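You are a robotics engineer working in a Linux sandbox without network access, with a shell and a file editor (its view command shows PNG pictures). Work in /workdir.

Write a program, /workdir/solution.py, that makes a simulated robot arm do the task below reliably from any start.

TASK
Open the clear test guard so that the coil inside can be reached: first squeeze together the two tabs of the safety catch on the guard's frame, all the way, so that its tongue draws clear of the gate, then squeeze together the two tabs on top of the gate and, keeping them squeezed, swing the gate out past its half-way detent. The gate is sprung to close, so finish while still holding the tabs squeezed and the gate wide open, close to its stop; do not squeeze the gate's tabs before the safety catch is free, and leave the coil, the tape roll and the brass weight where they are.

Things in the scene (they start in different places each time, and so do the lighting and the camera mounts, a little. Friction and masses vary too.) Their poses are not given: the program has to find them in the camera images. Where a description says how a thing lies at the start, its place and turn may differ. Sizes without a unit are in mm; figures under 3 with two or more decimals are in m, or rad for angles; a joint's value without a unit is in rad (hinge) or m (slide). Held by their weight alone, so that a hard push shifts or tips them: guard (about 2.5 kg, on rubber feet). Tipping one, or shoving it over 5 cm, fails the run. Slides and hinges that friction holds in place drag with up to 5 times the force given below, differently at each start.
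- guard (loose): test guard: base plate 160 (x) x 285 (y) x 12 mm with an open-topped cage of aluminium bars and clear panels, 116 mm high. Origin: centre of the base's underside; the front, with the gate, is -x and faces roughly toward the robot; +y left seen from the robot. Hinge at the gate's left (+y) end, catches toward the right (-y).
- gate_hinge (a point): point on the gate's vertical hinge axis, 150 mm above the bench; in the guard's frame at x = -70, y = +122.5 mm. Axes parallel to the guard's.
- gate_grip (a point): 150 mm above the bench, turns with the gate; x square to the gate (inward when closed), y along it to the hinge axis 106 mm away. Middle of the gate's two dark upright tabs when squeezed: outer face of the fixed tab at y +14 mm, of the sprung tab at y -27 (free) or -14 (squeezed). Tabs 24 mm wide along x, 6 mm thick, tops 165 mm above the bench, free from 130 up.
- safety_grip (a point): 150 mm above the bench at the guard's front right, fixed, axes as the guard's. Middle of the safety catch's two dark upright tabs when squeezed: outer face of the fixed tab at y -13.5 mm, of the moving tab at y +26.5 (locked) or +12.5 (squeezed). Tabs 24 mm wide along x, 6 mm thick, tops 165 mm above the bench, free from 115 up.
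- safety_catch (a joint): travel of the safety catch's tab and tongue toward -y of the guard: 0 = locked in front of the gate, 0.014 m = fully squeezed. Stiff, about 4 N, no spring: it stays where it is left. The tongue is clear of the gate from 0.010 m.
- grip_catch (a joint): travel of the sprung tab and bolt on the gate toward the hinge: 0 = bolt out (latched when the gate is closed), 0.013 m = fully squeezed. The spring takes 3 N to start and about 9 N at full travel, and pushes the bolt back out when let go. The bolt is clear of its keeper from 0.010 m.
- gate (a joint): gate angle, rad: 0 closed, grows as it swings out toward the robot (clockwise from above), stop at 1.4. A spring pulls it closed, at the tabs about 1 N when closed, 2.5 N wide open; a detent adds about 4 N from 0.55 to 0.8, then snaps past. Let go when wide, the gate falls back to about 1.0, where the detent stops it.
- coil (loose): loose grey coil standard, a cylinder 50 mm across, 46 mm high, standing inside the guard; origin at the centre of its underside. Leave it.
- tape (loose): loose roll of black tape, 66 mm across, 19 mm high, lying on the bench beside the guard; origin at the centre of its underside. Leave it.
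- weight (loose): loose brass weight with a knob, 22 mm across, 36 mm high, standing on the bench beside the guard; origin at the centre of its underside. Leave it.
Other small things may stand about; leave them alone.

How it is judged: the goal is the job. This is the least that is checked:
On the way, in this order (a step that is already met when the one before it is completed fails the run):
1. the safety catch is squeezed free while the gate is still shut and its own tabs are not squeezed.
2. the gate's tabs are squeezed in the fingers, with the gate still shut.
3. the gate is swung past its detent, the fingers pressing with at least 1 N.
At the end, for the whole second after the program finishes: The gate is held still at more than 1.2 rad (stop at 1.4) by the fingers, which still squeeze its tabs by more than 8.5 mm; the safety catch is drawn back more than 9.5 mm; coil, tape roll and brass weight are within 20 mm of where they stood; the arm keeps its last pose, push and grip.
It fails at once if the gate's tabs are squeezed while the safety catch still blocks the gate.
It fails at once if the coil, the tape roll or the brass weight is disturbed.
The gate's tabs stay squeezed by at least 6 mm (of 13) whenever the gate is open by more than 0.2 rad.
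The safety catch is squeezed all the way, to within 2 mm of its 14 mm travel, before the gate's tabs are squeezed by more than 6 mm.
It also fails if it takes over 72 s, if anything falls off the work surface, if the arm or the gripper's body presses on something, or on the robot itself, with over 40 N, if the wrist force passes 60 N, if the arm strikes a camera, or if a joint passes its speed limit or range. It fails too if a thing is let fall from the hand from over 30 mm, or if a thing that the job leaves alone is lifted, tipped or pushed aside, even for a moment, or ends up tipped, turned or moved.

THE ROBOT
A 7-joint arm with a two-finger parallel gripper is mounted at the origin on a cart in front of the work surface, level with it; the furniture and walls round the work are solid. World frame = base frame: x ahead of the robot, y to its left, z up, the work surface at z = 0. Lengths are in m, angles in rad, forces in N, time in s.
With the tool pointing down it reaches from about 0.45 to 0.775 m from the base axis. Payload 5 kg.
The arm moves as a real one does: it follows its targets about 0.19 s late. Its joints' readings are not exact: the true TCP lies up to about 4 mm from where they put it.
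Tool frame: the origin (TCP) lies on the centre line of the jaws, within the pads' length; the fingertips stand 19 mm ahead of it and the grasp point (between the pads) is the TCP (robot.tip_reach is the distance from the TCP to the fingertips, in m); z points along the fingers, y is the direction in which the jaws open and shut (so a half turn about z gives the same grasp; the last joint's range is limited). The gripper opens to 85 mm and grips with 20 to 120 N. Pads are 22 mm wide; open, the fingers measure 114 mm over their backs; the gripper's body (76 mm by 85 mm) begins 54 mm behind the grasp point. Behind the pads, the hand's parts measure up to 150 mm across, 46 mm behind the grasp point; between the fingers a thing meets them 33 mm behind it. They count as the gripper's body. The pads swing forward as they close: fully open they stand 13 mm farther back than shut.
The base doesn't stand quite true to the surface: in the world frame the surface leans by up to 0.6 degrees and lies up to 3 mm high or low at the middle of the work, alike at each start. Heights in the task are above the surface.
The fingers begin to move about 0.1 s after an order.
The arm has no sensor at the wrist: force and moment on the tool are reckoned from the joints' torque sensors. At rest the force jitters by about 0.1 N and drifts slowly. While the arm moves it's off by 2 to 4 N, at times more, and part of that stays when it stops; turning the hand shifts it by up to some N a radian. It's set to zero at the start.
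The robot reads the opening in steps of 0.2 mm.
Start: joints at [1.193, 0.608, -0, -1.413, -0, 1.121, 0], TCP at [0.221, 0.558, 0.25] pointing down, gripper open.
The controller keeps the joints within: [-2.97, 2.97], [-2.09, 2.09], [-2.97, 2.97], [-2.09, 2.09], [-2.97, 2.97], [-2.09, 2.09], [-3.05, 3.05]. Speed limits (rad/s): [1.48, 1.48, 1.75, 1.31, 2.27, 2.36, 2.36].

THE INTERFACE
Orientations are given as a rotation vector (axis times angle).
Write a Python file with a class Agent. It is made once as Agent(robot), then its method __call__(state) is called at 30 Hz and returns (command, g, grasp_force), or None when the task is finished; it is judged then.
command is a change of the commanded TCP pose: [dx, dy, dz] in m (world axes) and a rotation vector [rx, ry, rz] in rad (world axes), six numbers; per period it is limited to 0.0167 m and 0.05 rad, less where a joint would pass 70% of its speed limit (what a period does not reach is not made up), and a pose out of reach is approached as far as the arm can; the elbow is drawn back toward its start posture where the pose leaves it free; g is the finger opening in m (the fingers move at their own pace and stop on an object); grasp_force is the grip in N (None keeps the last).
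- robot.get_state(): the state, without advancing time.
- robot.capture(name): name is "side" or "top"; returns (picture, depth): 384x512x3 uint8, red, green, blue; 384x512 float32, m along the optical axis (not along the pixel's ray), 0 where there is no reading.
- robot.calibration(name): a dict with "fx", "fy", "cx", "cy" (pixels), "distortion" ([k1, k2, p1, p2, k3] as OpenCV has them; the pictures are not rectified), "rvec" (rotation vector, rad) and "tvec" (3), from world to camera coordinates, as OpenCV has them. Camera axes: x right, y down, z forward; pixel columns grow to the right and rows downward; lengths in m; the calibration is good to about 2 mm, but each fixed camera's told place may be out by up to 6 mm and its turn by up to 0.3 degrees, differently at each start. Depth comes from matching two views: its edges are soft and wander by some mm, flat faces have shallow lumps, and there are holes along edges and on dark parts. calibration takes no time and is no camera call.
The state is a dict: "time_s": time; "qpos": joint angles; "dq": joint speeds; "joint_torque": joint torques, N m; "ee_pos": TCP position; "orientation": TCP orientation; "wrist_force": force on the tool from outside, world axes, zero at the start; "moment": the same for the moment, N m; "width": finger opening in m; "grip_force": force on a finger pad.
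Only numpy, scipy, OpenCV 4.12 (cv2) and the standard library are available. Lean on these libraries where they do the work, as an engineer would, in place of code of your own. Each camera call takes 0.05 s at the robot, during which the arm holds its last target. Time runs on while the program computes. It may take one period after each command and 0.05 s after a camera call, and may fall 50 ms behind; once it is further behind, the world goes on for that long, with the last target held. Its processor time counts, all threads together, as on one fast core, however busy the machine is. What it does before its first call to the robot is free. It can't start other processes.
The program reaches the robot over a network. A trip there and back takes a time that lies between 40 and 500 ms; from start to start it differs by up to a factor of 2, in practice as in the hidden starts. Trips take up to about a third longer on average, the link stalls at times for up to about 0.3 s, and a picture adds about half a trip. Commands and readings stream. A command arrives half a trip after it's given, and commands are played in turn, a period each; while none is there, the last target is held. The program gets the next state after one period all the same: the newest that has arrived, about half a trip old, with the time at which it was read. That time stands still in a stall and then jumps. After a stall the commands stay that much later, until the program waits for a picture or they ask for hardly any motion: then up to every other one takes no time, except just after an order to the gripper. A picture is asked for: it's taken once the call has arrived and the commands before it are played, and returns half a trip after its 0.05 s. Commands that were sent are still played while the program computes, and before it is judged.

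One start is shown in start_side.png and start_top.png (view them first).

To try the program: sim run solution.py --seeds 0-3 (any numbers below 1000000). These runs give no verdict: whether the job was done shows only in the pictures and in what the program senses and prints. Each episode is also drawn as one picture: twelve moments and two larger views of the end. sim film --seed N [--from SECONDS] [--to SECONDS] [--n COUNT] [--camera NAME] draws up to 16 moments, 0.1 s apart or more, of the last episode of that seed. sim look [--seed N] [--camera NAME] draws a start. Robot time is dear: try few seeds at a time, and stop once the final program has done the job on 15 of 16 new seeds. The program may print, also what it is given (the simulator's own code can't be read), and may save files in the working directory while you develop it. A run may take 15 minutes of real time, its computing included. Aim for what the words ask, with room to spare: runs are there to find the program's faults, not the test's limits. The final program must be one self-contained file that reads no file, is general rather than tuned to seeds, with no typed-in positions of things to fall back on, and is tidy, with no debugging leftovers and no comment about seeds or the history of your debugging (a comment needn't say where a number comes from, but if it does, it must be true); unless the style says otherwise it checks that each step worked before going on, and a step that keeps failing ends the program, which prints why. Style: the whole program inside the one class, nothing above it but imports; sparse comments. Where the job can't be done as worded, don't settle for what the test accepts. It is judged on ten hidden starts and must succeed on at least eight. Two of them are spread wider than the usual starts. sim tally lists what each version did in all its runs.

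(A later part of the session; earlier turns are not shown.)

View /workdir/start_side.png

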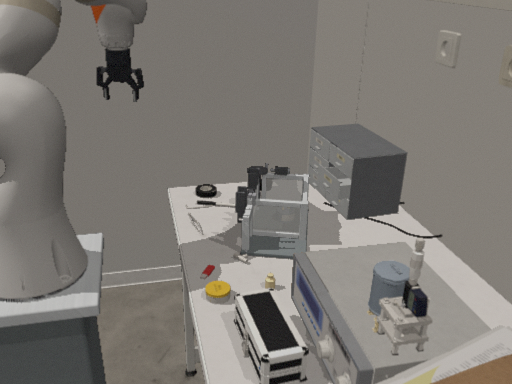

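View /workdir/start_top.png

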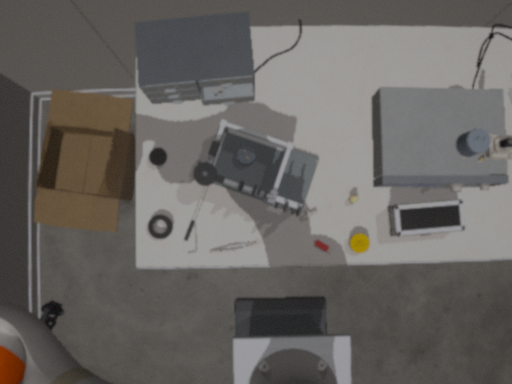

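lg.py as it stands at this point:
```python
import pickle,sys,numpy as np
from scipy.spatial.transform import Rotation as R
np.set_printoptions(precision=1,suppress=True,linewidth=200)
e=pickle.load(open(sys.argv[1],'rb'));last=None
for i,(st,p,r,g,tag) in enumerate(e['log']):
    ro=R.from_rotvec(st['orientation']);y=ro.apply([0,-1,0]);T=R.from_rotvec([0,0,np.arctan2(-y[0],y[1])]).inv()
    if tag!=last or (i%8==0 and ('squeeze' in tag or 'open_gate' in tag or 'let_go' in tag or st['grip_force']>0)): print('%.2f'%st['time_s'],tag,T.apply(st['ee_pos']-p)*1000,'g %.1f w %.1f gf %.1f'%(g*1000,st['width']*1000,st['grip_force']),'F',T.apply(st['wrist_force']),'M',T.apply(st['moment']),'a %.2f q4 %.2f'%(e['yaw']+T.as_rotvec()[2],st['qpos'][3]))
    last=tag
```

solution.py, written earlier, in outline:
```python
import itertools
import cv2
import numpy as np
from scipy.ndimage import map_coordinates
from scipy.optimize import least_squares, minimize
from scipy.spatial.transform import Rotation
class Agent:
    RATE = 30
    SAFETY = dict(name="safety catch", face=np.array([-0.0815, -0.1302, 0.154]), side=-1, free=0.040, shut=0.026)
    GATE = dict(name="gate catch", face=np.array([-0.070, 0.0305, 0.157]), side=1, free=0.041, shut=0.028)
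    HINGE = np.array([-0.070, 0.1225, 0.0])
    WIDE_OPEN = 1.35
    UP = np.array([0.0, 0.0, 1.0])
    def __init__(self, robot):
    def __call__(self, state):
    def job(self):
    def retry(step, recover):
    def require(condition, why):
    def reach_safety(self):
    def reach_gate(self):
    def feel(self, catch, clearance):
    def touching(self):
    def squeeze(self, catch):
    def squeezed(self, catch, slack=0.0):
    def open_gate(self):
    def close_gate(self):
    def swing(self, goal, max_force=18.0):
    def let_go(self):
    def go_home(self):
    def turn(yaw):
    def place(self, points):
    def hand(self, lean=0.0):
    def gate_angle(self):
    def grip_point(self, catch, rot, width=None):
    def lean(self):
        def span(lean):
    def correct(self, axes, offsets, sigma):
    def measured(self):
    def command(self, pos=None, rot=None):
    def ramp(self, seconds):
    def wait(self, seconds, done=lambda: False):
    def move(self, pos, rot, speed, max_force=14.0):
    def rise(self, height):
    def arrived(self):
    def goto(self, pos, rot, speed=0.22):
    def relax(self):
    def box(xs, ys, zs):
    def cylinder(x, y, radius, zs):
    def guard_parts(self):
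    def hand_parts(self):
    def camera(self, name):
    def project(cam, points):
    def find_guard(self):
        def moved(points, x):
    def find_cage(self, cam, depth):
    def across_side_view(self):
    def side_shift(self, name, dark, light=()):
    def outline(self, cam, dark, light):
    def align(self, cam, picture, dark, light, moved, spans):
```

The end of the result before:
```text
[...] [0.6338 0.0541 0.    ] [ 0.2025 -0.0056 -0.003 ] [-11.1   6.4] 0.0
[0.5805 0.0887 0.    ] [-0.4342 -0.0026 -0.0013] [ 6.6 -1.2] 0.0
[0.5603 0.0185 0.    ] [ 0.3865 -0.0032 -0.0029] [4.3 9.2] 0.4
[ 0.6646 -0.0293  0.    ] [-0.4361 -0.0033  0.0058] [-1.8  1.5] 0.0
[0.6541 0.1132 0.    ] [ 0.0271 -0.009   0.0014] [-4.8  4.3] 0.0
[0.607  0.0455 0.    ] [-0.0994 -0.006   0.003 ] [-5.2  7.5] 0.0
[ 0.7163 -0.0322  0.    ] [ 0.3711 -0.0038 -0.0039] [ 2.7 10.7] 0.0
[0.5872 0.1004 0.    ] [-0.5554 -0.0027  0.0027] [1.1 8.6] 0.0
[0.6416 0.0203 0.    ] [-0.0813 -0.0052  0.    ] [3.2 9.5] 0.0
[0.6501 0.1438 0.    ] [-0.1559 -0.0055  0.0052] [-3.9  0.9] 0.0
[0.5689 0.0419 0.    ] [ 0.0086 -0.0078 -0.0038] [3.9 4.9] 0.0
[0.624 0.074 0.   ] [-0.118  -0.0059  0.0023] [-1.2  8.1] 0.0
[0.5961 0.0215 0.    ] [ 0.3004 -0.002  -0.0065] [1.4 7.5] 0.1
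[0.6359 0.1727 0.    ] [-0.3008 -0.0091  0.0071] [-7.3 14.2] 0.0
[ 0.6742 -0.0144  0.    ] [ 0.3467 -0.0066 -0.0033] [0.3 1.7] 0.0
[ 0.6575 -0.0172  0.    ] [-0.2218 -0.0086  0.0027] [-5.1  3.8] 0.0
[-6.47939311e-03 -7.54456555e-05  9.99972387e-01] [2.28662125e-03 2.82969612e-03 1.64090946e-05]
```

```bash
cd /workdir; cat > chk.py <<'E'
import pickle,sys,glob,numpy as np,cv2
from solution import Agent
np.set_printoptions(precision=1,suppress=True,linewidth=200)
class Rb:
    def __init__(s,e): s.e=e
    def get_state(s): return s.e['log'][0][0]
    def calibration(s,n): return s.e['cal'][n]
out=[]
for f in sorted(glob.glob('data/r_*'))[-int(sys.argv[1]):]:
    e=pickle.load(open(f,'rb'));a=Agent(Rb(e));a.origin=e['first'];a.frame=e['frame'];cam=a.camera('side');ax=a.across_side_view()/1000
    dk=a.guard_parts()[0];mv=lambda p,x:p+x@ax
    side0=e['pics'][2][0];top0=e['pics'][0][0]
    x0,_=a.align(cam,side0,[a.place(p) for p in dk],[],mv,(26,26))
    # shift of the back/right of the cage between first and last top picture
    ct=a.camera('top');m=np.zeros((384,512),'u1')
    cv2.fillPoly(m,[a.project(ct,a.place(np.array([[0,-.16,0],[.11,-.16,0],[.11,.16,.1],[0,.16,.1]]))).astype('i4')],1)
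    g0,g1=(p.astype('f4').mean(2) for p in(top0,e['end'][1]));dif=cv2.blur(abs(g0-g1),(3,3));m[cv2.dilate((cv2.blur(dif,(7,7))>12).astype('u1'),np.ones((5,5)))>0]=0
    try: W=cv2.findTransformECC(g0,g1,np.eye(2,3,dtype='f4'),cv2.MOTION_TRANSLATION,(3,50,1e-5),m,3)[1][:,2]*2.5
    except cv2.error: W=np.array([np.nan]*2)
    L=e['log'];sq=[l[0]['width']*1000 for l,n in zip(L,L[1:]) if 'relax' in l[4] and 'relax' not in n[4]]
    def pk(tag):
        F=np.array([l[0]['wrist_force'] for l in L if tag in l[4]]);return np.array([np.hypot(F[:,0],F[:,1]).max(),abs(F[:,2]).max()])
    print(f[-9:],'T %.0f'%L[-1][0]['time_s'],'shift mm',W,'widths',np.array(sq+[L[-1][0]['width']*1000]),'feel',pk('feel'),'sq',pk('squeeze'),'swing',pk('open_gate'),'end',L[-1][0]['wrist_force'],'q4 %.2f q7 %.2f'%(min(l[0]['qpos'][3] for l in L),max(abs(l[0]['qpos'][6]) for l in L)))
    # overlay: gate at 1.35 rad and safety tab drawn back 14 mm
    h=a.HINGE;sw=lambda p:h+a.turn(-1.35).apply(p-h)
    lines=[sw(np.array([[-.07,.1,z],[-.07,-.04,z]])) for z in(.116,)]+[sw(np.array([[-.07,-.042,.02],[-.07,-.042,.116]]))]+[np.array([[-.0935,y,.165],[-.0695,y,.165]]) for y in(-.1062,-.1262)]
    u=a.project(cam,a.place(np.array([[-.07,0,.13]])))[0].astype(int)-[75,65]
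    im=cv2.resize(np.clip(e['end'][0][u[1]:u[1]+130,u[0]:u[0]+150,::-1]*1.5,0,255).astype('u1'),None,fx=3.4,fy=3.4,interpolation=cv2.INTER_CUBIC)
    for l in lines:
        q=((a.project(cam,mv(a.place(l),x0))-u+.5)*3.4).astype(int);cv2.line(im,tuple(q[0].tolist()),tuple(q[1].tolist()),(0,0,255),1)
    tp=cv2.resize(cv2.addWeighted(top0,.5,e['end'][1],.5,0)[85:285,135:366,::-1],(510,442),interpolation=cv2.INTER_CUBIC)
    out.append(np.vstack([im,np.clip(tp*1.4,0,255).astype('u1')]))
while len(out)%4: out.append(out[0]*0)
cv2.imwrite('m.png',np.vstack([np.hstack(out[i:i+4]) for i in range(0,len(out),4)]))
E
cat solution.py wrap.txt > dev.py; sim run dev.py --seeds 8-11; python3 chk.py 4
```

View /workdir/m.png

```text
seed 8: ran (50.48 s, 0.21 s of it while the program computed)
  peaks (forces smoothed over 0.04 s; joint_speed as a share of its limit): {'wrist_N': 10.97, 'joint_speed': 0.37}
  printed:
    align [-3.7 -1.5  1. ] 0.42; align [-0. -0. -0.] 0.42; [-0.0041  0.0015  1.    ] guard [0.5603 0.0185 0.    ] 0.387
    align [4.3 9.2] 0.55; align [2.2 0.6] 0.43; corr [ 1.1 -1.9 -8.9]
    corr [-0.1 -0.1  0.1]
    lean 0.4
    corr [ 0.1  0.7 -0. ]
    Holding the gate open at 1.35 rad.
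    data/r_1799222377261.pkl
seed 9: ran (44.89 s, 0.22 s of it while the program computed)
  peaks (forces smoothed over 0.04 s; joint_speed as a share of its limit): {'wrist_N': 10.86, 'joint_speed': 0.35}
  printed:
    align [1.8 2.1 3.2] 0.42; align [-0. -0. -0.] 0.42; [-0.006   0.0018  1.    ] guard [0.6338 0.0541 0.    ] 0.202
    align [-11.1   6.4] 0.49; align [-6.5 -1.4] 0.39; corr [-4.3  1.2 -8. ]
    corr [-2.6 -5.7  2.5]
    lean 0.0
    corr [ 0.   0.5 -0. ]
    Holding the gate open at 1.35 rad.
    data/r_1799222370552.pkl
seed 10: ran (50.21 s, 0.22 s of it while the program computed)
  peaks (forces smoothed over 0.04 s; joint_speed as a share of its limit): {'wrist_N': 14.08, 'joint_speed': 0.34}
  printed:
    align [0.6 2.7 3.4] 0.37; align [-0.  0. -0.] 0.37; [-0.0054 -0.0039  1.    ] guard [ 0.6646 -0.0293  0.    ] -0.436
    align [-1.9  1.5] 0.59; align [-3.8 -6. ] 0.39; corr [ 2.  -0.6 -7.8]
    corr [ 0.5 -4.3  1.8]
    lean 0.0
    corr [-0.   0.5 -0. ]
    Holding the gate open at 1.35 rad.
    data/r_1799222374950.pkl
seed 11: ran (48.95 s, 0.25 s of it while the program computed)
  peaks (forces smoothed over 0.04 s; joint_speed as a share of its limit): {'wrist_N': 14.38, 'joint_speed': 0.28}
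  printed:
    align [-3.5 -3.3 -2. ] 0.4; align [0. 0. 0.] 0.4; [-0.0018  0.0023  1.    ] guard [0.5805 0.0887 0.    ] -0.434
    align [ 6.6 -1.2] 0.59; align [-1.7 -6.2] 0.41; corr [ 7.9  1.1 -5.1]
    corr [-0.2  1.2 -0.5]
    lean 0.0
    corr [-0.   0.9 -0. ]
    Holding the gate open at 1.35 rad.
    data/r_1799222373561.pkl
seed 8 drawn, picture: /workdir/pics/film_32_8.png
seed 9 drawn, picture: /workdir/pics/film_32_9.png
seed 10 drawn, picture: /workdir/pics/film_32_10.png
seed 11 drawn, picture: /workdir/pics/film_32_11.png
4 run
70552.pkl T 43 shift mm [0.1 0.1] widths [23.9 26.7 26.7] feel [11.   5.5] sq [22.1  9.2] swing [3.8 5.2] end [-3.2 -0.5 -1.5] q4 -1.96 q7 1.31
73561.pkl T 46 shift mm [0.3 0.4] widths [23.9 26.7 26.4] feel [7.6 5.3] sq [11.1  6.4] swing [9.2 7.8] end [ 2.8  4.5 -5.4] q4 -1.94 q7 2.23
74950.pkl T 47 shift mm [0.2 0.3] widths [23.9 26.9 26.7] feel [9.8 8.6] sq [14.5 11.4] swing [10.2  8.8] end [ 4.1  2.5 -5.6] q4 -1.90 q7 1.97
77261.pkl T 48 shift mm [-0.  0.] widths [23.9 26.9 26.7] feel [11.8  7.8] sq [11.4  7.6] swing [8.7 5.6] end [ 2.5  6.1 -0.6] q4 -2.04 q7 0.72
```

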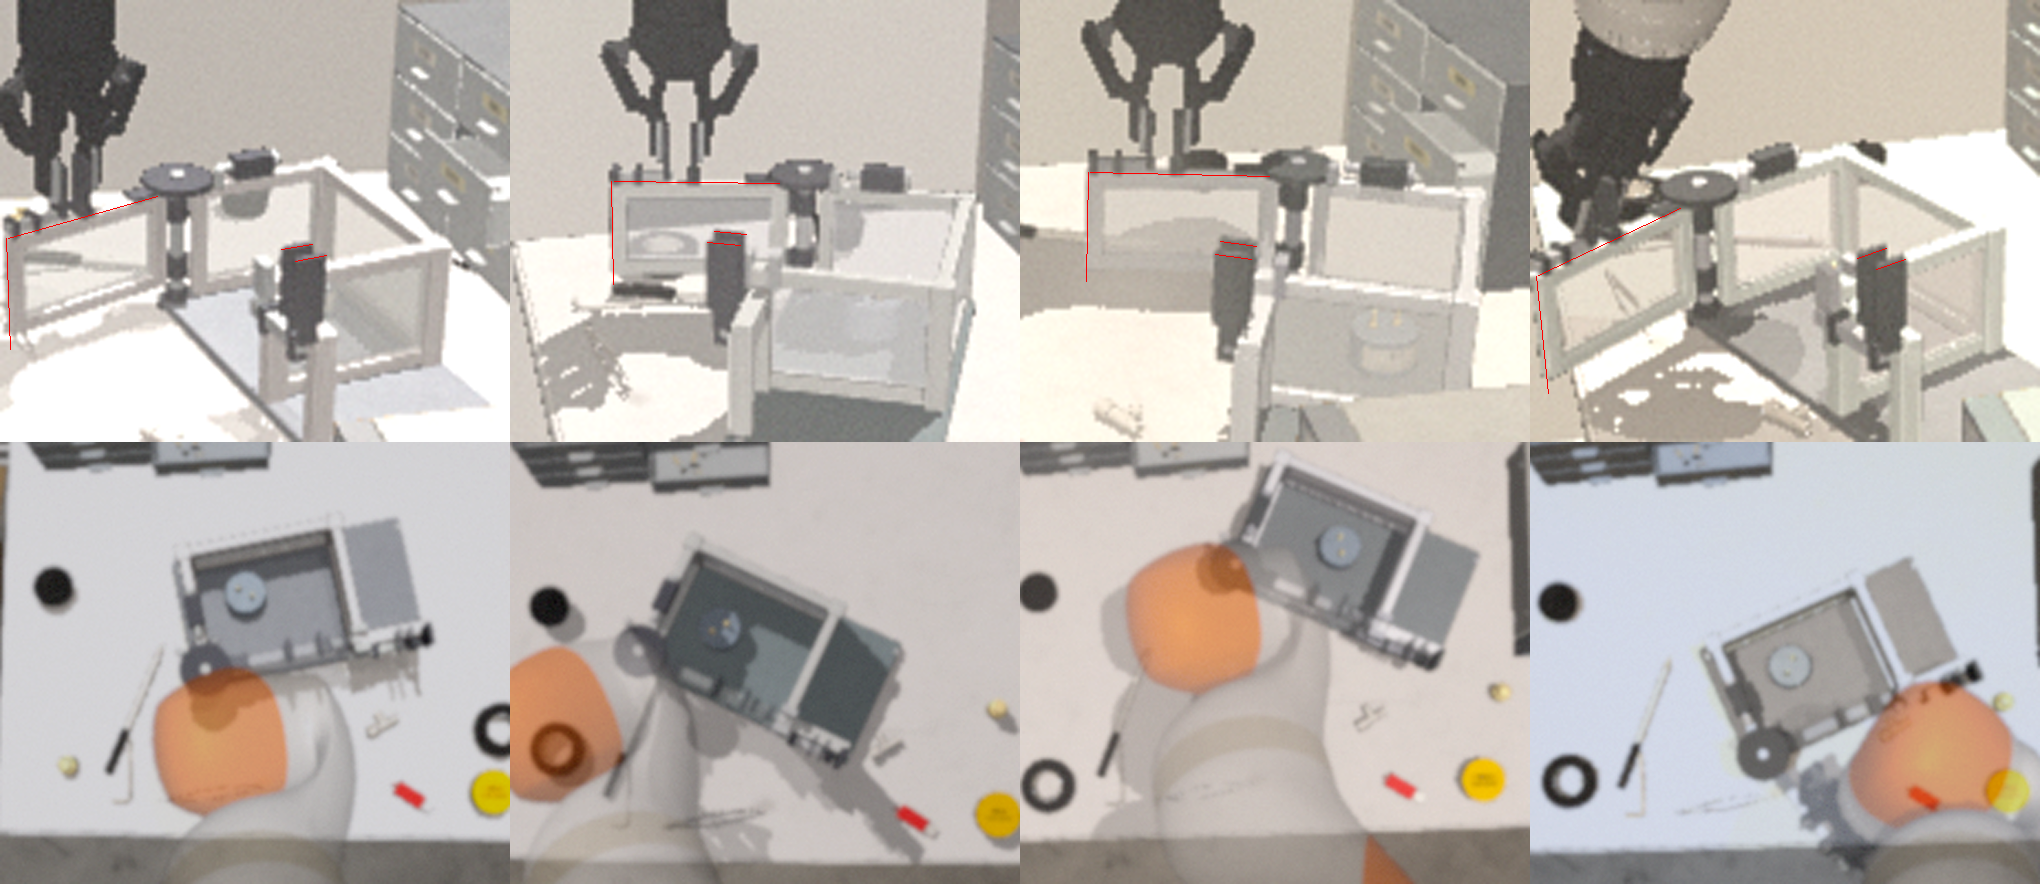

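```bash
cd /workdir; sed -i 's/i%8==0/i%int(sys.argv[2])==0/' lg.py; python3 lg.py data/r_1799222370552.pkl 1 | awk '$1>0' | grep squeeze | awk 'NR%5==0 || /relax/ && NR%2==0' | head -75;  python3 lg.py data/r_1799222374950.pkl 7 | head -75; python3 - <<'E'
import pickle,numpy as np
e=pickle.load(open('data/r_1799222370552.pkl','rb'))
for l in e['log']:
    if np.linalg.norm(l[0]['wrist_force'])>12: print(l[0]['time_s'],l[4],l[0]['wrist_force'].round(1),l[0]['grip_force'],l[0]['width'])
E
```

```text
14.80 squeeze/wait [ 1.4  3.  -1.4] g 52.6 w 52.7 gf 0.0 F [-2.8 -1.6 -2.1] M [-0.1 -0.2  0.3] a 0.00 q4 -1.58
14.97 squeeze/wait [ 0.6  1.2 -0.6] g 42.0 w 52.7 gf 0.0 F [-2.5 -1.4 -1.8] M [-0.1 -0.2  0.3] a 0.00 q4 -1.58
15.14 squeeze/wait [ 0.2  0.3 -0.1] g 42.0 w 52.7 gf 0.0 F [-2.2 -0.9 -1.7] M [-0.1 -0.2  0.2] a 0.00 q4 -1.58
15.30 squeeze [ 0.  0. -0.] g 41.8 w 43.2 gf 0.0 F [-2.2 -1.1 -1.8] M [-0.1 -0.2  0.2] a 0.00 q4 -1.58
15.43 squeeze [ 0.  0. -0.] g 40.9 w 41.9 gf 0.0 F [-2.2 -0.9 -1.6] M [-0.1 -0.2  0.2] a 0.00 q4 -1.58
15.62 squeeze [ 0. -0. -0.] g 40.0 w 41.9 gf 0.0 F [-2.2 -1.1 -1.8] M [-0.1 -0.2  0.2] a 0.00 q4 -1.58
15.80 squeeze [ 0.   0.4 -0.1] g 39.1 w 41.3 gf 0.0 F [-2.3 -1.  -1.6] M [-0.1 -0.2  0.2] a 0.00 q4 -1.58
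15.97 squeeze [ 0.   0.9 -0.2] g 38.2 w 40.4 gf 0.0 F [-2.1 -1.  -1.7] M [-0.1 -0.2  0.2] a 0.00 q4 -1.58
16.12 squeeze [ 0.   1.1 -0.3] g 37.3 w 39.6 gf 0.7 F [-2.6 -2.5 -0.9] M [-0.4 -0.1  0.2] a 0.00 q4 -1.58
16.27 squeeze [ 0.   1.2 -0.3] g 36.4 w 38.7 gf 0.8 F [-2.7 -2.4 -1. ] M [-0.4 -0.1  0.2] a 0.00 q4 -1.58
16.48 squeeze [-0.   1.2 -0.3] g 35.5 w 37.8 gf 8.7 F [-3.4 -2.4  0.2] M [-0.4 -0.   0.3] a 0.00 q4 -1.58
16.62 squeeze [-0.   1.2 -0.3] g 34.6 w 37.0 gf 8.8 F [-3.7 -3.  -0.3] M [-0.5 -0.   0.3] a 0.00 q4 -1.58
16.81 squeeze [ 0.   1.2 -0.3] g 33.7 w 36.1 gf 8.3 F [-3.5 -2.4 -0.9] M [-0.3 -0.1  0.3] a 0.00 q4 -1.58
16.96 squeeze [-0.   1.2 -0.3] g 32.8 w 35.3 gf 8.9 F [-3.6 -3.3 -0.4] M [-0.5 -0.   0.3] a 0.00 q4 -1.58
17.09 squeeze [-0.   1.3 -0.3] g 31.9 w 34.6 gf 8.9 F [-3.7 -3.4 -0.7] M [-0.5 -0.1  0.4] a 0.00 q4 -1.58
17.27 squeeze [-0.   1.3 -0.3] g 31.0 w 33.5 gf 8.6 F [-3.4 -3.  -1.5] M [-0.4 -0.2  0.3] a 0.00 q4 -1.58
17.48 squeeze [-0.   1.2 -0.2] g 30.1 w 32.5 gf 8.3 F [-3.  -2.5 -1.5] M [-0.2 -0.2  0.3] a 0.00 q4 -1.58
17.62 squeeze [-0.   1.3 -0.3] g 29.2 w 31.8 gf 8.2 F [-2.9 -2.2 -1.7] M [-0.2 -0.2  0.3] a 0.00 q4 -1.58
17.82 squeeze [-0.   1.2 -0.2] g 28.3 w 30.7 gf 8.3 F [-3.1 -2.4 -1.4] M [-0.2 -0.1  0.3] a 0.00 q4 -1.58
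17.98 squeeze [-0.   1.2 -0.2] g 27.4 w 29.9 gf 8.6 F [-3.  -2.7 -1.3] M [-0.3 -0.1  0.3] a 0.00 q4 -1.58
18.14 squeeze [-0.   1.2 -0.2] g 26.5 w 29.0 gf 8.6 F [-3.1 -2.9 -1.3] M [-0.3 -0.1  0.3] a 0.00 q4 -1.58
18.30 squeeze/relax/wait [-0.   1.1 -0.2] g 16.0 w 28.2 gf 8.9 F [-3.1 -3.1 -1.2] M [-0.4 -0.1  0.3] a 0.00 q4 -1.58
18.37 squeeze/relax/wait [-0.   0.9 -0.2] g 16.0 w 27.7 gf 8.9 F [-3.1 -3.  -1.3] M [-0.4 -0.1  0.3] a 0.00 q4 -1.58
18.43 squeeze/relax/wait [-0.   0.7 -0.1] g 16.0 w 27.3 gf 8.9 F [-3.2 -3.1 -1.5] M [-0.4 -0.1  0.3] a 0.00 q4 -1.58
18.48 squeeze/relax/wait [-0.   0.6 -0.1] g 16.0 w 27.1 gf 8.6 F [-2.7 -2.7 -2. ] M [-0.3 -0.2  0.3] a 0.00 q4 -1.58
18.51 squeeze/relax/wait [-0.   0.5 -0.1] g 16.0 w 26.9 gf 8.6 F [-2.8 -2.7 -1.9] M [-0.3 -0.2  0.3] a 0.00 q4 -1.58
18.57 squeeze/relax/wait [-0.   0.3 -0.1] g 16.0 w 26.7 gf 8.6 F [-2.6 -2.7 -1.8] M [-0.3 -0.2  0.3] a 0.00 q4 -1.57
18.62 squeeze/relax/wait [-0.   0.2 -0.1] g 16.0 w 26.4 gf 8.3 F [-2.4 -2.3 -2.3] M [-0.2 -0.2  0.3] a 0.00 q4 -1.57
18.68 squeeze/relax/wait [-0.  -0.2  0. ] g 16.0 w 24.1 gf 38.7 F [ -7.4 -20.8   9.2] M [-2.9  0.7  0.3] a 0.00 q4 -1.57
18.77 squeeze/relax/wait [-0.  -0.5  0.1] g 16.0 w 23.9 gf 39.7 F [-3.8 -8.8  1.8] M [-0.8  0.1  0.3] a 0.00 q4 -1.57
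18.79 squeeze/relax/wait [-0.  -0.5  0.1] g 16.0 w 23.9 gf 39.6 F [-3.8 -8.6  1.8] M [-0.8  0.1  0.3] a 0.00 q4 -1.57
18.82 squeeze/relax/wait [-0.  -0.5  0.1] g 16.0 w 23.9 gf 39.6 F [-3.7 -8.5  1.8] M [-0.7  0.1  0.3] a 0.00 q4 -1.57
18.91 squeeze/relax/wait [-0.  -0.5  0.1] g 16.0 w 23.9 gf 39.5 F [-3.7 -8.4  1.8] M [-0.7  0.1  0.3] a 0.00 q4 -1.57
18.98 squeeze/relax [-0.  -0.5  0.1] g 16.0 w 23.9 gf 39.5 F [-3.8 -8.3  1.8] M [-0.7  0.1  0.3] a 0.00 q4 -1.57
19.05 squeeze/relax [-0.  -0.4  0.1] g 16.0 w 23.9 gf 39.5 F [-3.9 -8.3  1.9] M [-0.7  0.1  0.3] a 0.00 q4 -1.57
19.11 squeeze/relax [-0.  -0.3  0.1] g 16.0 w 23.9 gf 39.5 F [-3.7 -8.3  1.8] M [-0.7  0.1  0.3] a 0.00 q4 -1.57
19.14 squeeze/relax [-0.  -0.3  0.1] g 16.0 w 23.9 gf 39.5 F [-3.8 -8.4  1.8] M [-0.7  0.1  0.3] a 0.00 q4 -1.57
19.18 squeeze/relax [-0.  -0.3  0. ] g 16.0 w 23.9 gf 39.5 F [-3.8 -8.4  1.8] M [-0.7  0.1  0.3] a 0.00 q4 -1.57
19.24 squeeze/relax [-0.  -0.2  0. ] g 16.0 w 23.9 gf 39.5 F [-3.7 -8.3  1.8] M [-0.7  0.1  0.3] a 0.00 q4 -1.57
19.32 squeeze/relax [-0.  -0.2  0. ] g 16.0 w 23.9 gf 39.5 F [-3.7 -8.3  1.8] M [-0.7  0.1  0.3] a 0.00 q4 -1.57
19.36 squeeze/relax [-0.  -0.1  0. ] g 16.0 w 23.9 gf 39.3 F [-3.6 -8.   1.6] M [-0.6  0.1  0.3] a 0.00 q4 -1.57
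19.43 squeeze/relax [-0.  -0.1  0. ] g 16.0 w 23.9 gf 39.1 F [-3.4 -7.4  1.3] M [-0.5  0.   0.3] a 0.00 q4 -1.57
19.46 squeeze/relax [ 0.  -0.1  0. ] g 16.0 w 23.9 gf 39.1 F [-3.4 -7.   1.2] M [-0.5  0.   0.3] a 0.00 q4 -1.57
19.50 squeeze/relax [-0.  -0.1  0. ] g 16.0 w 23.9 gf 39.1 F [-3.4 -6.9  1.3] M [-0.4  0.   0.3] a 0.00 q4 -1.57
19.57 squeeze/relax [-0.  -0.1  0. ] g 16.0 w 23.9 gf 39.1 F [-3.3 -6.2  0.9] M [-0.3 -0.   0.3] a 0.00 q4 -1.57
19.64 squeeze/relax [-0.  -0.1  0. ] g 16.0 w 23.9 gf 39.1 F [-3.1 -5.6  0.7] M [-0.2 -0.   0.3] a 0.00 q4 -1.57
19.68 squeeze/relax [-0.  -0.1  0. ] g 16.0 w 23.9 gf 39.1 F [-3.  -5.4  0.7] M [-0.1 -0.1  0.3] a 0.00 q4 -1.57
19.77 squeeze/relax [-0.  -0.1  0. ] g 16.0 w 23.9 gf 39.1 F [-2.9 -5.   0.3] M [ 0.  -0.1  0.3] a 0.00 q4 -1.57
19.81 squeeze/relax [-0.  -0.1  0. ] g 16.0 w 23.9 gf 39.1 F [-2.9 -4.8  0.2] M [ 0.  -0.1  0.3] a 0.00 q4 -1.57
19.84 squeeze/relax [-0.  -0.1  0. ] g 16.0 w 23.9 gf 39.1 F [-2.8 -4.7  0.2] M [ 0.1 -0.1  0.3] a 0.00 q4 -1.57
19.88 squeeze/relax [-0.  -0.1  0. ] g 16.0 w 23.9 gf 39.1 F [-2.9 -4.6  0.2] M [ 0.1 -0.1  0.3] a 0.00 q4 -1.57
28.38 squeeze/wait [0.  0.  0.2] g 43.3 w 40.4 gf 6.6 F [-2.8  5.7  5.4] M [1.5 0.2 0.3] a -0.00 q4 -1.64
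28.56 squeeze/wait [0.  0.  0.1] g 43.3 w 41.1 gf 2.2 F [-2.3 -1.1  1.9] M [-0.2  0.1  0.3] a -0.00 q4 -1.64
28.73 squeeze/wait [-0.  -0.3  0. ] g 43.0 w 43.4 gf 0.0 F [-1.7 -1.4 -0.4] M [ 0.  -0.1  0.2] a 0.00 q4 -1.64
28.91 squeeze/wait [ 0.  -0.1 -0. ] g 43.0 w 43.4 gf 0.0 F [-1.7 -1.3 -0.5] M [ 0.  -0.1  0.2] a 0.00 q4 -1.64
29.05 squeeze [ 0. -0. -0.] g 42.7 w 43.4 gf 0.0 F [-1.7 -1.3 -0.6] M [ 0.  -0.1  0.2] a 0.00 q4 -1.64
29.25 squeeze [ 0. -0. -0.] g 41.8 w 43.0 gf 0.0 F [-1.6 -1.4 -0.6] M [-0.  -0.1  0.2] a 0.00 q4 -1.64
29.42 squeeze [ 0. -0. -0.] g 41.0 w 43.0 gf 0.0 F [-1.6 -1.3 -0.6] M [-0.  -0.1  0.2] a 0.00 q4 -1.64
29.55 squeeze [ 0.  -0.4 -0.1] g 40.1 w 42.8 gf 0.0 F [-1.7 -1.3 -0.6] M [-0.  -0.1  0.2] a 0.00 q4 -1.64
29.73 squeeze [ 0.  -0.9 -0.2] g 39.3 w 41.9 gf 0.0 F [-1.7 -1.4 -0.6] M [ 0.  -0.1  0.2] a 0.00 q4 -1.64
29.88 squeeze [ 0.  -1.3 -0.3] g 38.4 w 41.1 gf 0.2 F [-1.7 -0.9 -0.3] M [ 0.1 -0.1  0.2] a 0.00 q4 -1.64
30.06 squeeze [ 0.  -1.4 -0.4] g 37.6 w 40.4 gf 4.1 F [-2.2  0.6  1.1] M [0.4 0.  0.2] a -0.00 q4 -1.64
30.24 squeeze [-0.  -1.4 -0.3] g 36.8 w 39.3 gf 4.4 F [-2.3  0.8  1.3] M [0.3 0.1 0.3] a -0.00 q4 -1.64
30.38 squeeze [-0.  -1.4 -0.4] g 35.9 w 38.7 gf 4.6 F [-2.3  0.8  0.9] M [0.3 0.  0.2] a -0.00 q4 -1.64
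30.52 squeeze [-0.  -1.5 -0.4] g 35.1 w 38.1 gf 5.2 F [-2.4  0.7  0.9] M [0.4 0.  0.3] a -0.00 q4 -1.64
30.73 squeeze [-0.  -1.4 -0.3] g 34.2 w 37.0 gf 5.6 F [-2.3  0.5  0.8] M [0.4 0.  0.3] a -0.00 q4 -1.64
30.86 squeeze [-0.  -1.5 -0.4] g 33.4 w 36.3 gf 5.9 F [-2.   0.5  0.7] M [0.4 0.  0.2] a -0.00 q4 -1.64
31.06 squeeze [-0.  -1.4 -0.3] g 32.6 w 35.3 gf 6.3 F [-2.   0.7  0.4] M [0.3 0.  0.2] a -0.00 q4 -1.64
31.23 squeeze [-0.  -1.4 -0.3] g 31.7 w 34.4 gf 6.7 F [-2.1  0.7  0.3] M [0.3 0.  0.2] a -0.00 q4 -1.64
31.38 squeeze [-0.  -1.5 -0.3] g 30.9 w 33.8 gf 6.7 F [-2.3  0.4  0.1] M [0.2 0.  0.2] a -0.00 q4 -1.64
31.56 squeeze [-0.  -1.4 -0.3] g 30.0 w 32.9 gf 7.3 F [-2.6  0.5  0.1] M [ 0.3 -0.   0.3] a -0.00 q4 -1.64
31.74 squeeze [-0.  -1.4 -0.3] g 29.2 w 31.8 gf 7.4 F [-2.7  0.4 -0. ] M [ 0.2 -0.   0.3] a -0.00 q4 -1.64
31.90 squeeze [-0.  -1.4 -0.3] g 28.3 w 31.2 gf 8.0 F [-2.7  0.4 -0.2] M [ 0.2 -0.   0.3] a -0.00 q4 -1.64
32.02 squeeze/relax/wait [-0.  -1.3 -0.2] g 18.0 w 30.5 gf 7.9 F [-2.3 -0.2 -0.9] M [ 0.1 -0.   0.3] a -0.00 q4 -1.64
32.08 squeeze/relax/wait [-0.  -1.2 -0.2] g 18.0 w 30.3 gf 8.1 F [-2.4  0.1 -0.8] M [ 0.1 -0.   0.3] a -0.00 q4 -1.64
0.00 reach_safety/goto/move [ 0.1  0.1 -0. ] g 85.0 w 85.4 gf 0.0 F [0. 0. 0.] M [-0. -0.  0.] a -1.63 q4 -1.41
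4.80 reach_safety/goto/wait [-53.4  63.   -0. ] g 85.0 w 84.9 gf 0.0 F [-1.7  0.8 -0.2] M [-0.1 -0.2 -0.4] a -0.18 q4 -1.72
5.88 reach_safety/goto/move [-0.1  0.1  0. ] g 85.0 w 84.9 gf 0.0 F [-1.9  1.1  0.3] M [-0.2 -0.2 -0.4] a -0.00 q4 -1.58
8.78 reach_safety/goto/wait [-0.4  0.1 25.3] g 85.0 w 84.9 gf 0.0 F [-1.1  0.1  1.3] M [-0.2  0.1 -0.2] a 0.00 q4 -1.64
9.57 reach_safety/feel/wait [-0.  -0.   0.1] g 70.0 w 84.9 gf 0.0 F [ 0.9 -0.6 -0.6] M [0.1 0.  0.2] a -0.00 q4 -1.65
10.35 reach_safety/feel [ 0. -0.  0.] g 69.8 w 70.1 gf 0.0 F [ 0.6 -0.6 -0.5] M [0.1 0.  0.2] a -0.00 q4 -1.65
17.38 reach_safety/feel/wait [ 0.  -0.1  0. ] g 46.8 w 48.4 gf 0.4 F [ 0.4 -1.6  0.4] M [-0.1  0.   0.2] a 0.00 q4 -1.65
17.52 reach_safety/feel/wait [ 0.  -0.2  0.1] g 46.8 w 47.9 gf 1.4 F [ 0.  -3.5  2.1] M [-0.5  0.1  0.2] a 0.00 q4 -1.65
17.74 reach_safety/feel/move [ 0.  -0.3  0.1] g 49.9 w 47.7 gf 2.4 F [-0.5 -5.7  4.3] M [-1.   0.2  0.2] a 0.00 q4 -1.65
17.96 reach_safety/feel/move [-0.2  1.  -0.5] g 49.9 w 46.9 gf 4.2 F [-1.5 -9.2  7.8] M [-1.8  0.4  0.2] a 0.00 q4 -1.65
18.21 reach_safety/feel/move [-0.4  3.2 -1.5] g 49.9 w 46.9 gf 4.2 F [-1.4 -9.   7.8] M [-1.8  0.4  0.2] a 0.00 q4 -1.65
18.38 squeeze/wait [-0.4  3.9 -1.7] g 49.9 w 49.5 gf 0.0 F [ 1.  -0.6 -0.7] M [ 0.2 -0.   0.2] a 0.00 q4 -1.65
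18.48 squeeze/wait [-0.4  4.  -1.7] g 49.9 w 49.9 gf 0.0 F [ 0.5 -0.7 -0.9] M [ 0.2 -0.   0.2] a -0.00 q4 -1.65
18.68 squeeze/wait [-0.3  2.7 -1.2] g 42.0 w 49.9 gf 0.0 F [ 0.2 -0.8 -1. ] M [ 0.2 -0.1  0.1] a -0.00 q4 -1.65
18.91 squeeze/wait [-0.1  0.7 -0.3] g 42.0 w 49.9 gf 0.0 F [-0.5 -0.9 -1.2] M [ 0.2 -0.2  0. ] a 0.00 q4 -1.65
18.98 squeeze [-0.   0.4 -0.2] g 42.0 w 49.9 gf 0.0 F [-0.4 -0.9 -1.4] M [ 0.3 -0.2  0. ] a 0.00 q4 -1.65
19.18 squeeze [ 0.  0. -0.] g 41.1 w 42.4 gf 0.0 F [-0.4 -0.9 -1.3] M [ 0.2 -0.2  0. ] a 0.00 q4 -1.65
19.40 squeeze [ 0.   0.1 -0. ] g 39.8 w 41.9 gf 0.0 F [-0.4 -0.8 -1.2] M [ 0.2 -0.2  0. ] a 0.00 q4 -1.65
19.64 squeeze [ 0.   0.7 -0.2] g 38.6 w 41.5 gf 0.0 F [-0.4 -0.8 -1.3] M [ 0.2 -0.2  0. ] a -0.00 q4 -1.65
19.78 squeeze [ 0.   1.3 -0.3] g 37.3 w 40.8 gf 0.0 F [-0.4 -0.8 -1.2] M [ 0.2 -0.2  0. ] a 0.00 q4 -1.65
20.08 squeeze [ 0.   1.6 -0.4] g 36.1 w 39.3 gf 1.8 F [-1.1 -4.   1.8] M [-0.6 -0.   0. ] a 0.00 q4 -1.65
20.34 squeeze [ 0.   1.6 -0.3] g 34.8 w 38.1 gf 8.1 F [-1.  -1.5  1.5] M [-0.2 -0.   0.1] a 0.00 q4 -1.65
20.56 squeeze [ 0.   1.7 -0.3] g 33.6 w 37.0 gf 11.4 F [-1.3 -2.   2.2] M [-0.3  0.1  0.1] a -0.00 q4 -1.66
20.81 squeeze [ 0.   1.6 -0.3] g 32.3 w 35.7 gf 11.0 F [-1.1 -1.2  1.2] M [-0.1 -0.   0. ] a 0.00 q4 -1.66
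21.05 squeeze [ 0.   1.6 -0.3] g 31.0 w 34.2 gf 11.7 F [-1.1 -2.2  1.9] M [-0.3  0.   0.1] a 0.00 q4 -1.66
21.19 squeeze [-0.   1.9 -0.3] g 29.8 w 33.5 gf 11.4 F [-1.1 -2.2  1.6] M [-0.2  0.   0.1] a 0.00 q4 -1.66
21.49 squeeze [ 0.   1.8 -0.3] g 28.5 w 32.0 gf 10.9 F [-0.6 -1.1  0.3] M [ 0.  -0.1  0.1] a -0.00 q4 -1.66
21.72 squeeze [ 0.   1.8 -0.3] g 27.3 w 30.7 gf 11.1 F [-0.5 -1.6  0.7] M [-0.1 -0.   0.1] a 0.00 q4 -1.66
21.95 squeeze [ 0.   1.8 -0.3] g 26.0 w 29.5 gf 11.1 F [-0.2 -1.7  0.6] M [-0.1 -0.   0.1] a 0.00 q4 -1.66
22.00 squeeze/relax/wait [ 0.   1.7 -0.2] g 16.0 w 29.2 gf 11.6 F [-0.6 -2.3  0.8] M [-0.2 -0.   0.1] a -0.00 q4 -1.66
22.16 squeeze/relax/wait [ 0.   1.2 -0.2] g 16.0 w 28.4 gf 10.9 F [-0.1 -1.4  0.1] M [ 0.1 -0.1  0.2] a -0.00 q4 -1.66
22.43 squeeze/relax/wait [ 0.   0.5 -0.1] g 16.0 w 27.1 gf 11.0 F [ 0.2 -1.3 -0.1] M [-0.  -0.1  0.1] a -0.00 q4 -1.66
22.68 squeeze/relax/wait [ 0.  -0.5  0.1] g 16.0 w 24.1 gf 39.2 F [-2.6 -9.9  7.7] M [-1.1  0.4  0.1] a 0.00 q4 -1.66
22.71 squeeze/relax [ 0.  -0.5  0.1] g 16.0 w 24.1 gf 39.1 F [-2.6 -9.7  7.6] M [-1.1  0.4  0.1] a 0.00 q4 -1.66
22.91 squeeze/relax [-0.  -0.3  0.1] g 16.0 w 24.1 gf 38.9 F [-2.5 -9.3  7.3] M [-1.   0.4  0.1] a 0.00 q4 -1.66
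23.09 squeeze/relax [ 0.  -0.1  0. ] g 16.0 w 24.1 gf 38.9 F [-2.5 -9.3  7.3] M [-1.   0.4  0.1] a 0.00 q4 -1.66
23.34 squeeze/relax [ 0.  -0.1  0. ] g 16.0 w 23.9 gf 38.9 F [-2.3 -8.1  6.2] M [-0.7  0.4  0.1] a 0.00 q4 -1.66
23.60 squeeze/relax [-0.  -0.1  0. ] g 16.0 w 23.9 gf 39.0 F [-2.  -5.8  4.3] M [-0.3  0.3  0.1] a 0.00 q4 -1.66
23.72 let_go/wait [ 0.  -0.1  0. ] g 60.0 w 23.9 gf 39.0 F [-1.8 -5.2  3.7] M [-0.1  0.3  0.1] a 0.00 q4 -1.66
23.84 let_go/wait [-0.  -0.1  0. ] g 60.0 w 23.9 gf 39.0 F [-1.6 -4.7  3.3] M [-0.   0.2  0.1] a 0.00 q4 -1.66
24.06 let_go/wait [-0.  -0.1  0. ] g 60.0 w 23.9 gf 39.1 F [-1.6 -4.1  2.8] M [0.1 0.2 0.1] a 0.00 q4 -1.66
24.23 let_go/wait [-0.   0.1 -0. ] g 60.0 w 27.3 gf 0.0 F [-0.4 -0.  -0.1] M [0.1 0.  0.1] a -0.00 q4 -1.66
24.38 let_go/rise/move [ 0.  -0.  -0.1] g 60.0 w 48.4 gf 0.0 F [ 0.2 -0.6  0.2] M [0.  0.  0.1] a 0.00 q4 -1.66
24.52 let_go/rise/move [ 0.  -0.  -5.3] g 60.0 w 60.0 gf 0.0 F [ 0.2 -0.7  0.1] M [0.  0.  0.1] a 0.00 q4 -1.66
24.69 let_go/rise/move [ -0.   -0.  -21.9] g 60.0 w 60.0 gf 0.0 F [ 0.2 -0.6  0.2] M [0.  0.  0.1] a -0.00 q4 -1.66
25.00 let_go/rise/move [ -0.   -0.  -39.7] g 60.0 w 60.0 gf 0.0 F [ 0.2 -0.6 -0.1] M [-0.   0.1  0.1] a 0.00 q4 -1.66
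25.24 let_go/rise/move [ -0.   -0.  -40.2] g 60.0 w 60.0 gf 0.0 F [ 0.3 -0.5 -1.9] M [ 0.3 -0.2  0.1] a 0.00 q4 -1.65
25.34 reach_gate/move [ -0.   -0.2 -33.6] g 60.0 w 60.0 gf 0.0 F [ 0.8 -0.4 -1.6] M [ 0.2 -0.1  0.1] a -0.00 q4 -1.65
26.73 reach_gate/goto/move [ -5.  -57.2   2.4] g 60.0 w 60.0 gf 0.0 F [ 0.5 -0.3 -0.7] M [ 0.  -0.1  0. ] a -0.00 q4 -1.54
28.17 reach_gate/goto/wait [ 0.   0.  19.1] g 60.0 w 60.0 gf 0.0 F [1.1 1.8 1.9] M [-0.4  0.3 -0.1] a -0.00 q4 -1.47
29.03 reach_gate/feel/wait [-0.   0.   0.1] g 50.0 w 60.0 gf 0.0 F [0.1 1.7 0.8] M [-0.3  0.1 -0.2] a -0.00 q4 -1.47
29.74 reach_gate/feel [ 0. -0. -0.] g 49.8 w 50.1 gf 0.0 F [0.1 1.6 0.8] M [-0.3  0.1 -0.2] a 0.00 q4 -1.47
32.37 reach_gate/feel/wait [0. 0. 0.] g 40.5 w 42.1 gf 0.4 F [0.  2.4 1.1] M [-0.1  0.1 -0.2] a -0.00 q4 -1.47
32.42 reach_gate/feel/wait [0.  0.1 0. ] g 40.5 w 41.9 gf 0.7 F [-0.2  2.9  1.3] M [ 0.   0.1 -0.2] a -0.00 q4 -1.47
32.62 reach_gate/feel/wait [0.  0.2 0.1] g 40.5 w 41.5 gf 1.4 F [-0.5  4.1  1.8] M [ 0.3  0.1 -0.2] a -0.00 q4 -1.47
32.68 reach_gate/feel/move [0.  0.2 0.1] g 43.5 w 41.5 gf 1.4 F [-0.5  4.2  1.7] M [ 0.3  0.1 -0.2] a -0.00 q4 -1.47
32.91 reach_gate/feel/move [0.  0.2 0.2] g 43.5 w 40.6 gf 6.1 F [-0.8  7.7  3.2] M [ 1.   0.2 -0.2] a -0.00 q4 -1.47
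33.11 squeeze/wait [0.  0.  0.2] g 43.5 w 40.6 gf 6.0 F [-0.9  7.4  3.1] M [ 0.9  0.2 -0.1] a -0.00 q4 -1.47
33.12 squeeze/wait [0.  0.  0.2] g 43.5 w 40.6 gf 6.0 F [-0.9  7.4  3.1] M [ 0.9  0.2 -0.2] a -0.00 q4 -1.47
33.38 squeeze/wait [ 0.  -0.1  0.1] g 43.0 w 42.8 gf 0.0 F [-0.1  0.9  0.7] M [-0.2  0.  -0.2] a -0.00 q4 -1.47
33.63 squeeze/wait [ 0.  -0.2  0. ] g 43.0 w 43.6 gf 0.0 F [-0.2  1.4  0.6] M [-0.2  0.  -0.2] a -0.00 q4 -1.47
33.68 squeeze [ 0.  -0.2  0. ] g 43.0 w 43.6 gf 0.0 F [-0.3  1.3  0.4] M [-0.2  0.  -0.2] a 0.00 q4 -1.47
33.86 squeeze [ 0. -0.  0.] g 42.3 w 43.6 gf 0.0 F [-0.1  1.2  0.5] M [-0.2  0.  -0.1] a -0.00 q4 -1.47
34.06 squeeze [ 0. -0.  0.] g 41.1 w 43.0 gf 0.0 F [-0.1  1.1  0.5] M [-0.2  0.1 -0.1] a -0.00 q4 -1.47
34.33 squeeze [ 0.  -0.5 -0.1] g 40.0 w 43.0 gf 0.0 F [0.  1.1 0.5] M [-0.2  0.1 -0.1] a -0.00 q4 -1.47
34.52 squeeze [ 0.  -1.1 -0.3] g 38.8 w 42.1 gf 0.0 F [-0.   1.   0.4] M [-0.2  0.1 -0.1] a -0.00 q4 -1.47
34.81 squeeze [ 0.  -1.6 -0.4] g 37.6 w 40.8 gf 3.7 F [-0.2  2.9  1.6] M [ 0.1  0.1 -0.1] a -0.00 q4 -1.47
34.99 squeeze [ 0.  -1.7 -0.4] g 36.4 w 40.0 gf 4.0 F [-0.3  2.8  1.6] M [ 0.   0.1 -0.1] a -0.00 q4 -1.47
35.27 squeeze [ 0.  -1.6 -0.4] g 35.2 w 38.5 gf 5.0 F [-0.2  3.   1.3] M [ 0.2  0.1 -0.1] a -0.00 q4 -1.47
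35.51 squeeze [ 0.  -1.6 -0.4] g 34.1 w 37.2 gf 5.5 F [-0.4  2.8  1.3] M [ 0.2  0.1 -0.1] a -0.00 q4 -1.47
35.73 squeeze [-0.  -1.6 -0.4] g 32.9 w 36.1 gf 5.6 F [-0.   2.2  1. ] M [ 0.1  0.1 -0. ] a -0.00 q4 -1.47
35.97 squeeze [-0.  -1.6 -0.4] g 31.7 w 35.0 gf 6.6 F [-0.1  2.6  1.1] M [ 0.2  0.1 -0. ] a -0.00 q4 -1.47
36.17 squeeze [-0.  -1.7 -0.3] g 30.5 w 34.0 gf 6.9 F [0.  2.7 1.4] M [ 0.1  0.1 -0.1] a -0.00 q4 -1.47
36.41 squeeze [-0.  -1.7 -0.3] g 29.3 w 32.7 gf 7.4 F [-0.1  2.2  1.5] M [ 0.1  0.2 -0. ] a -0.00 q4 -1.47
36.63 squeeze [-0.  -1.7 -0.3] g 28.2 w 31.6 gf 8.0 F [-0.2  2.   1.1] M [ 0.1  0.1 -0. ] a -0.00 q4 -1.47
18.6833 squeeze/relax/wait [ -3.1 -21.9   9.2] 38.69010150432587 0.02408
```

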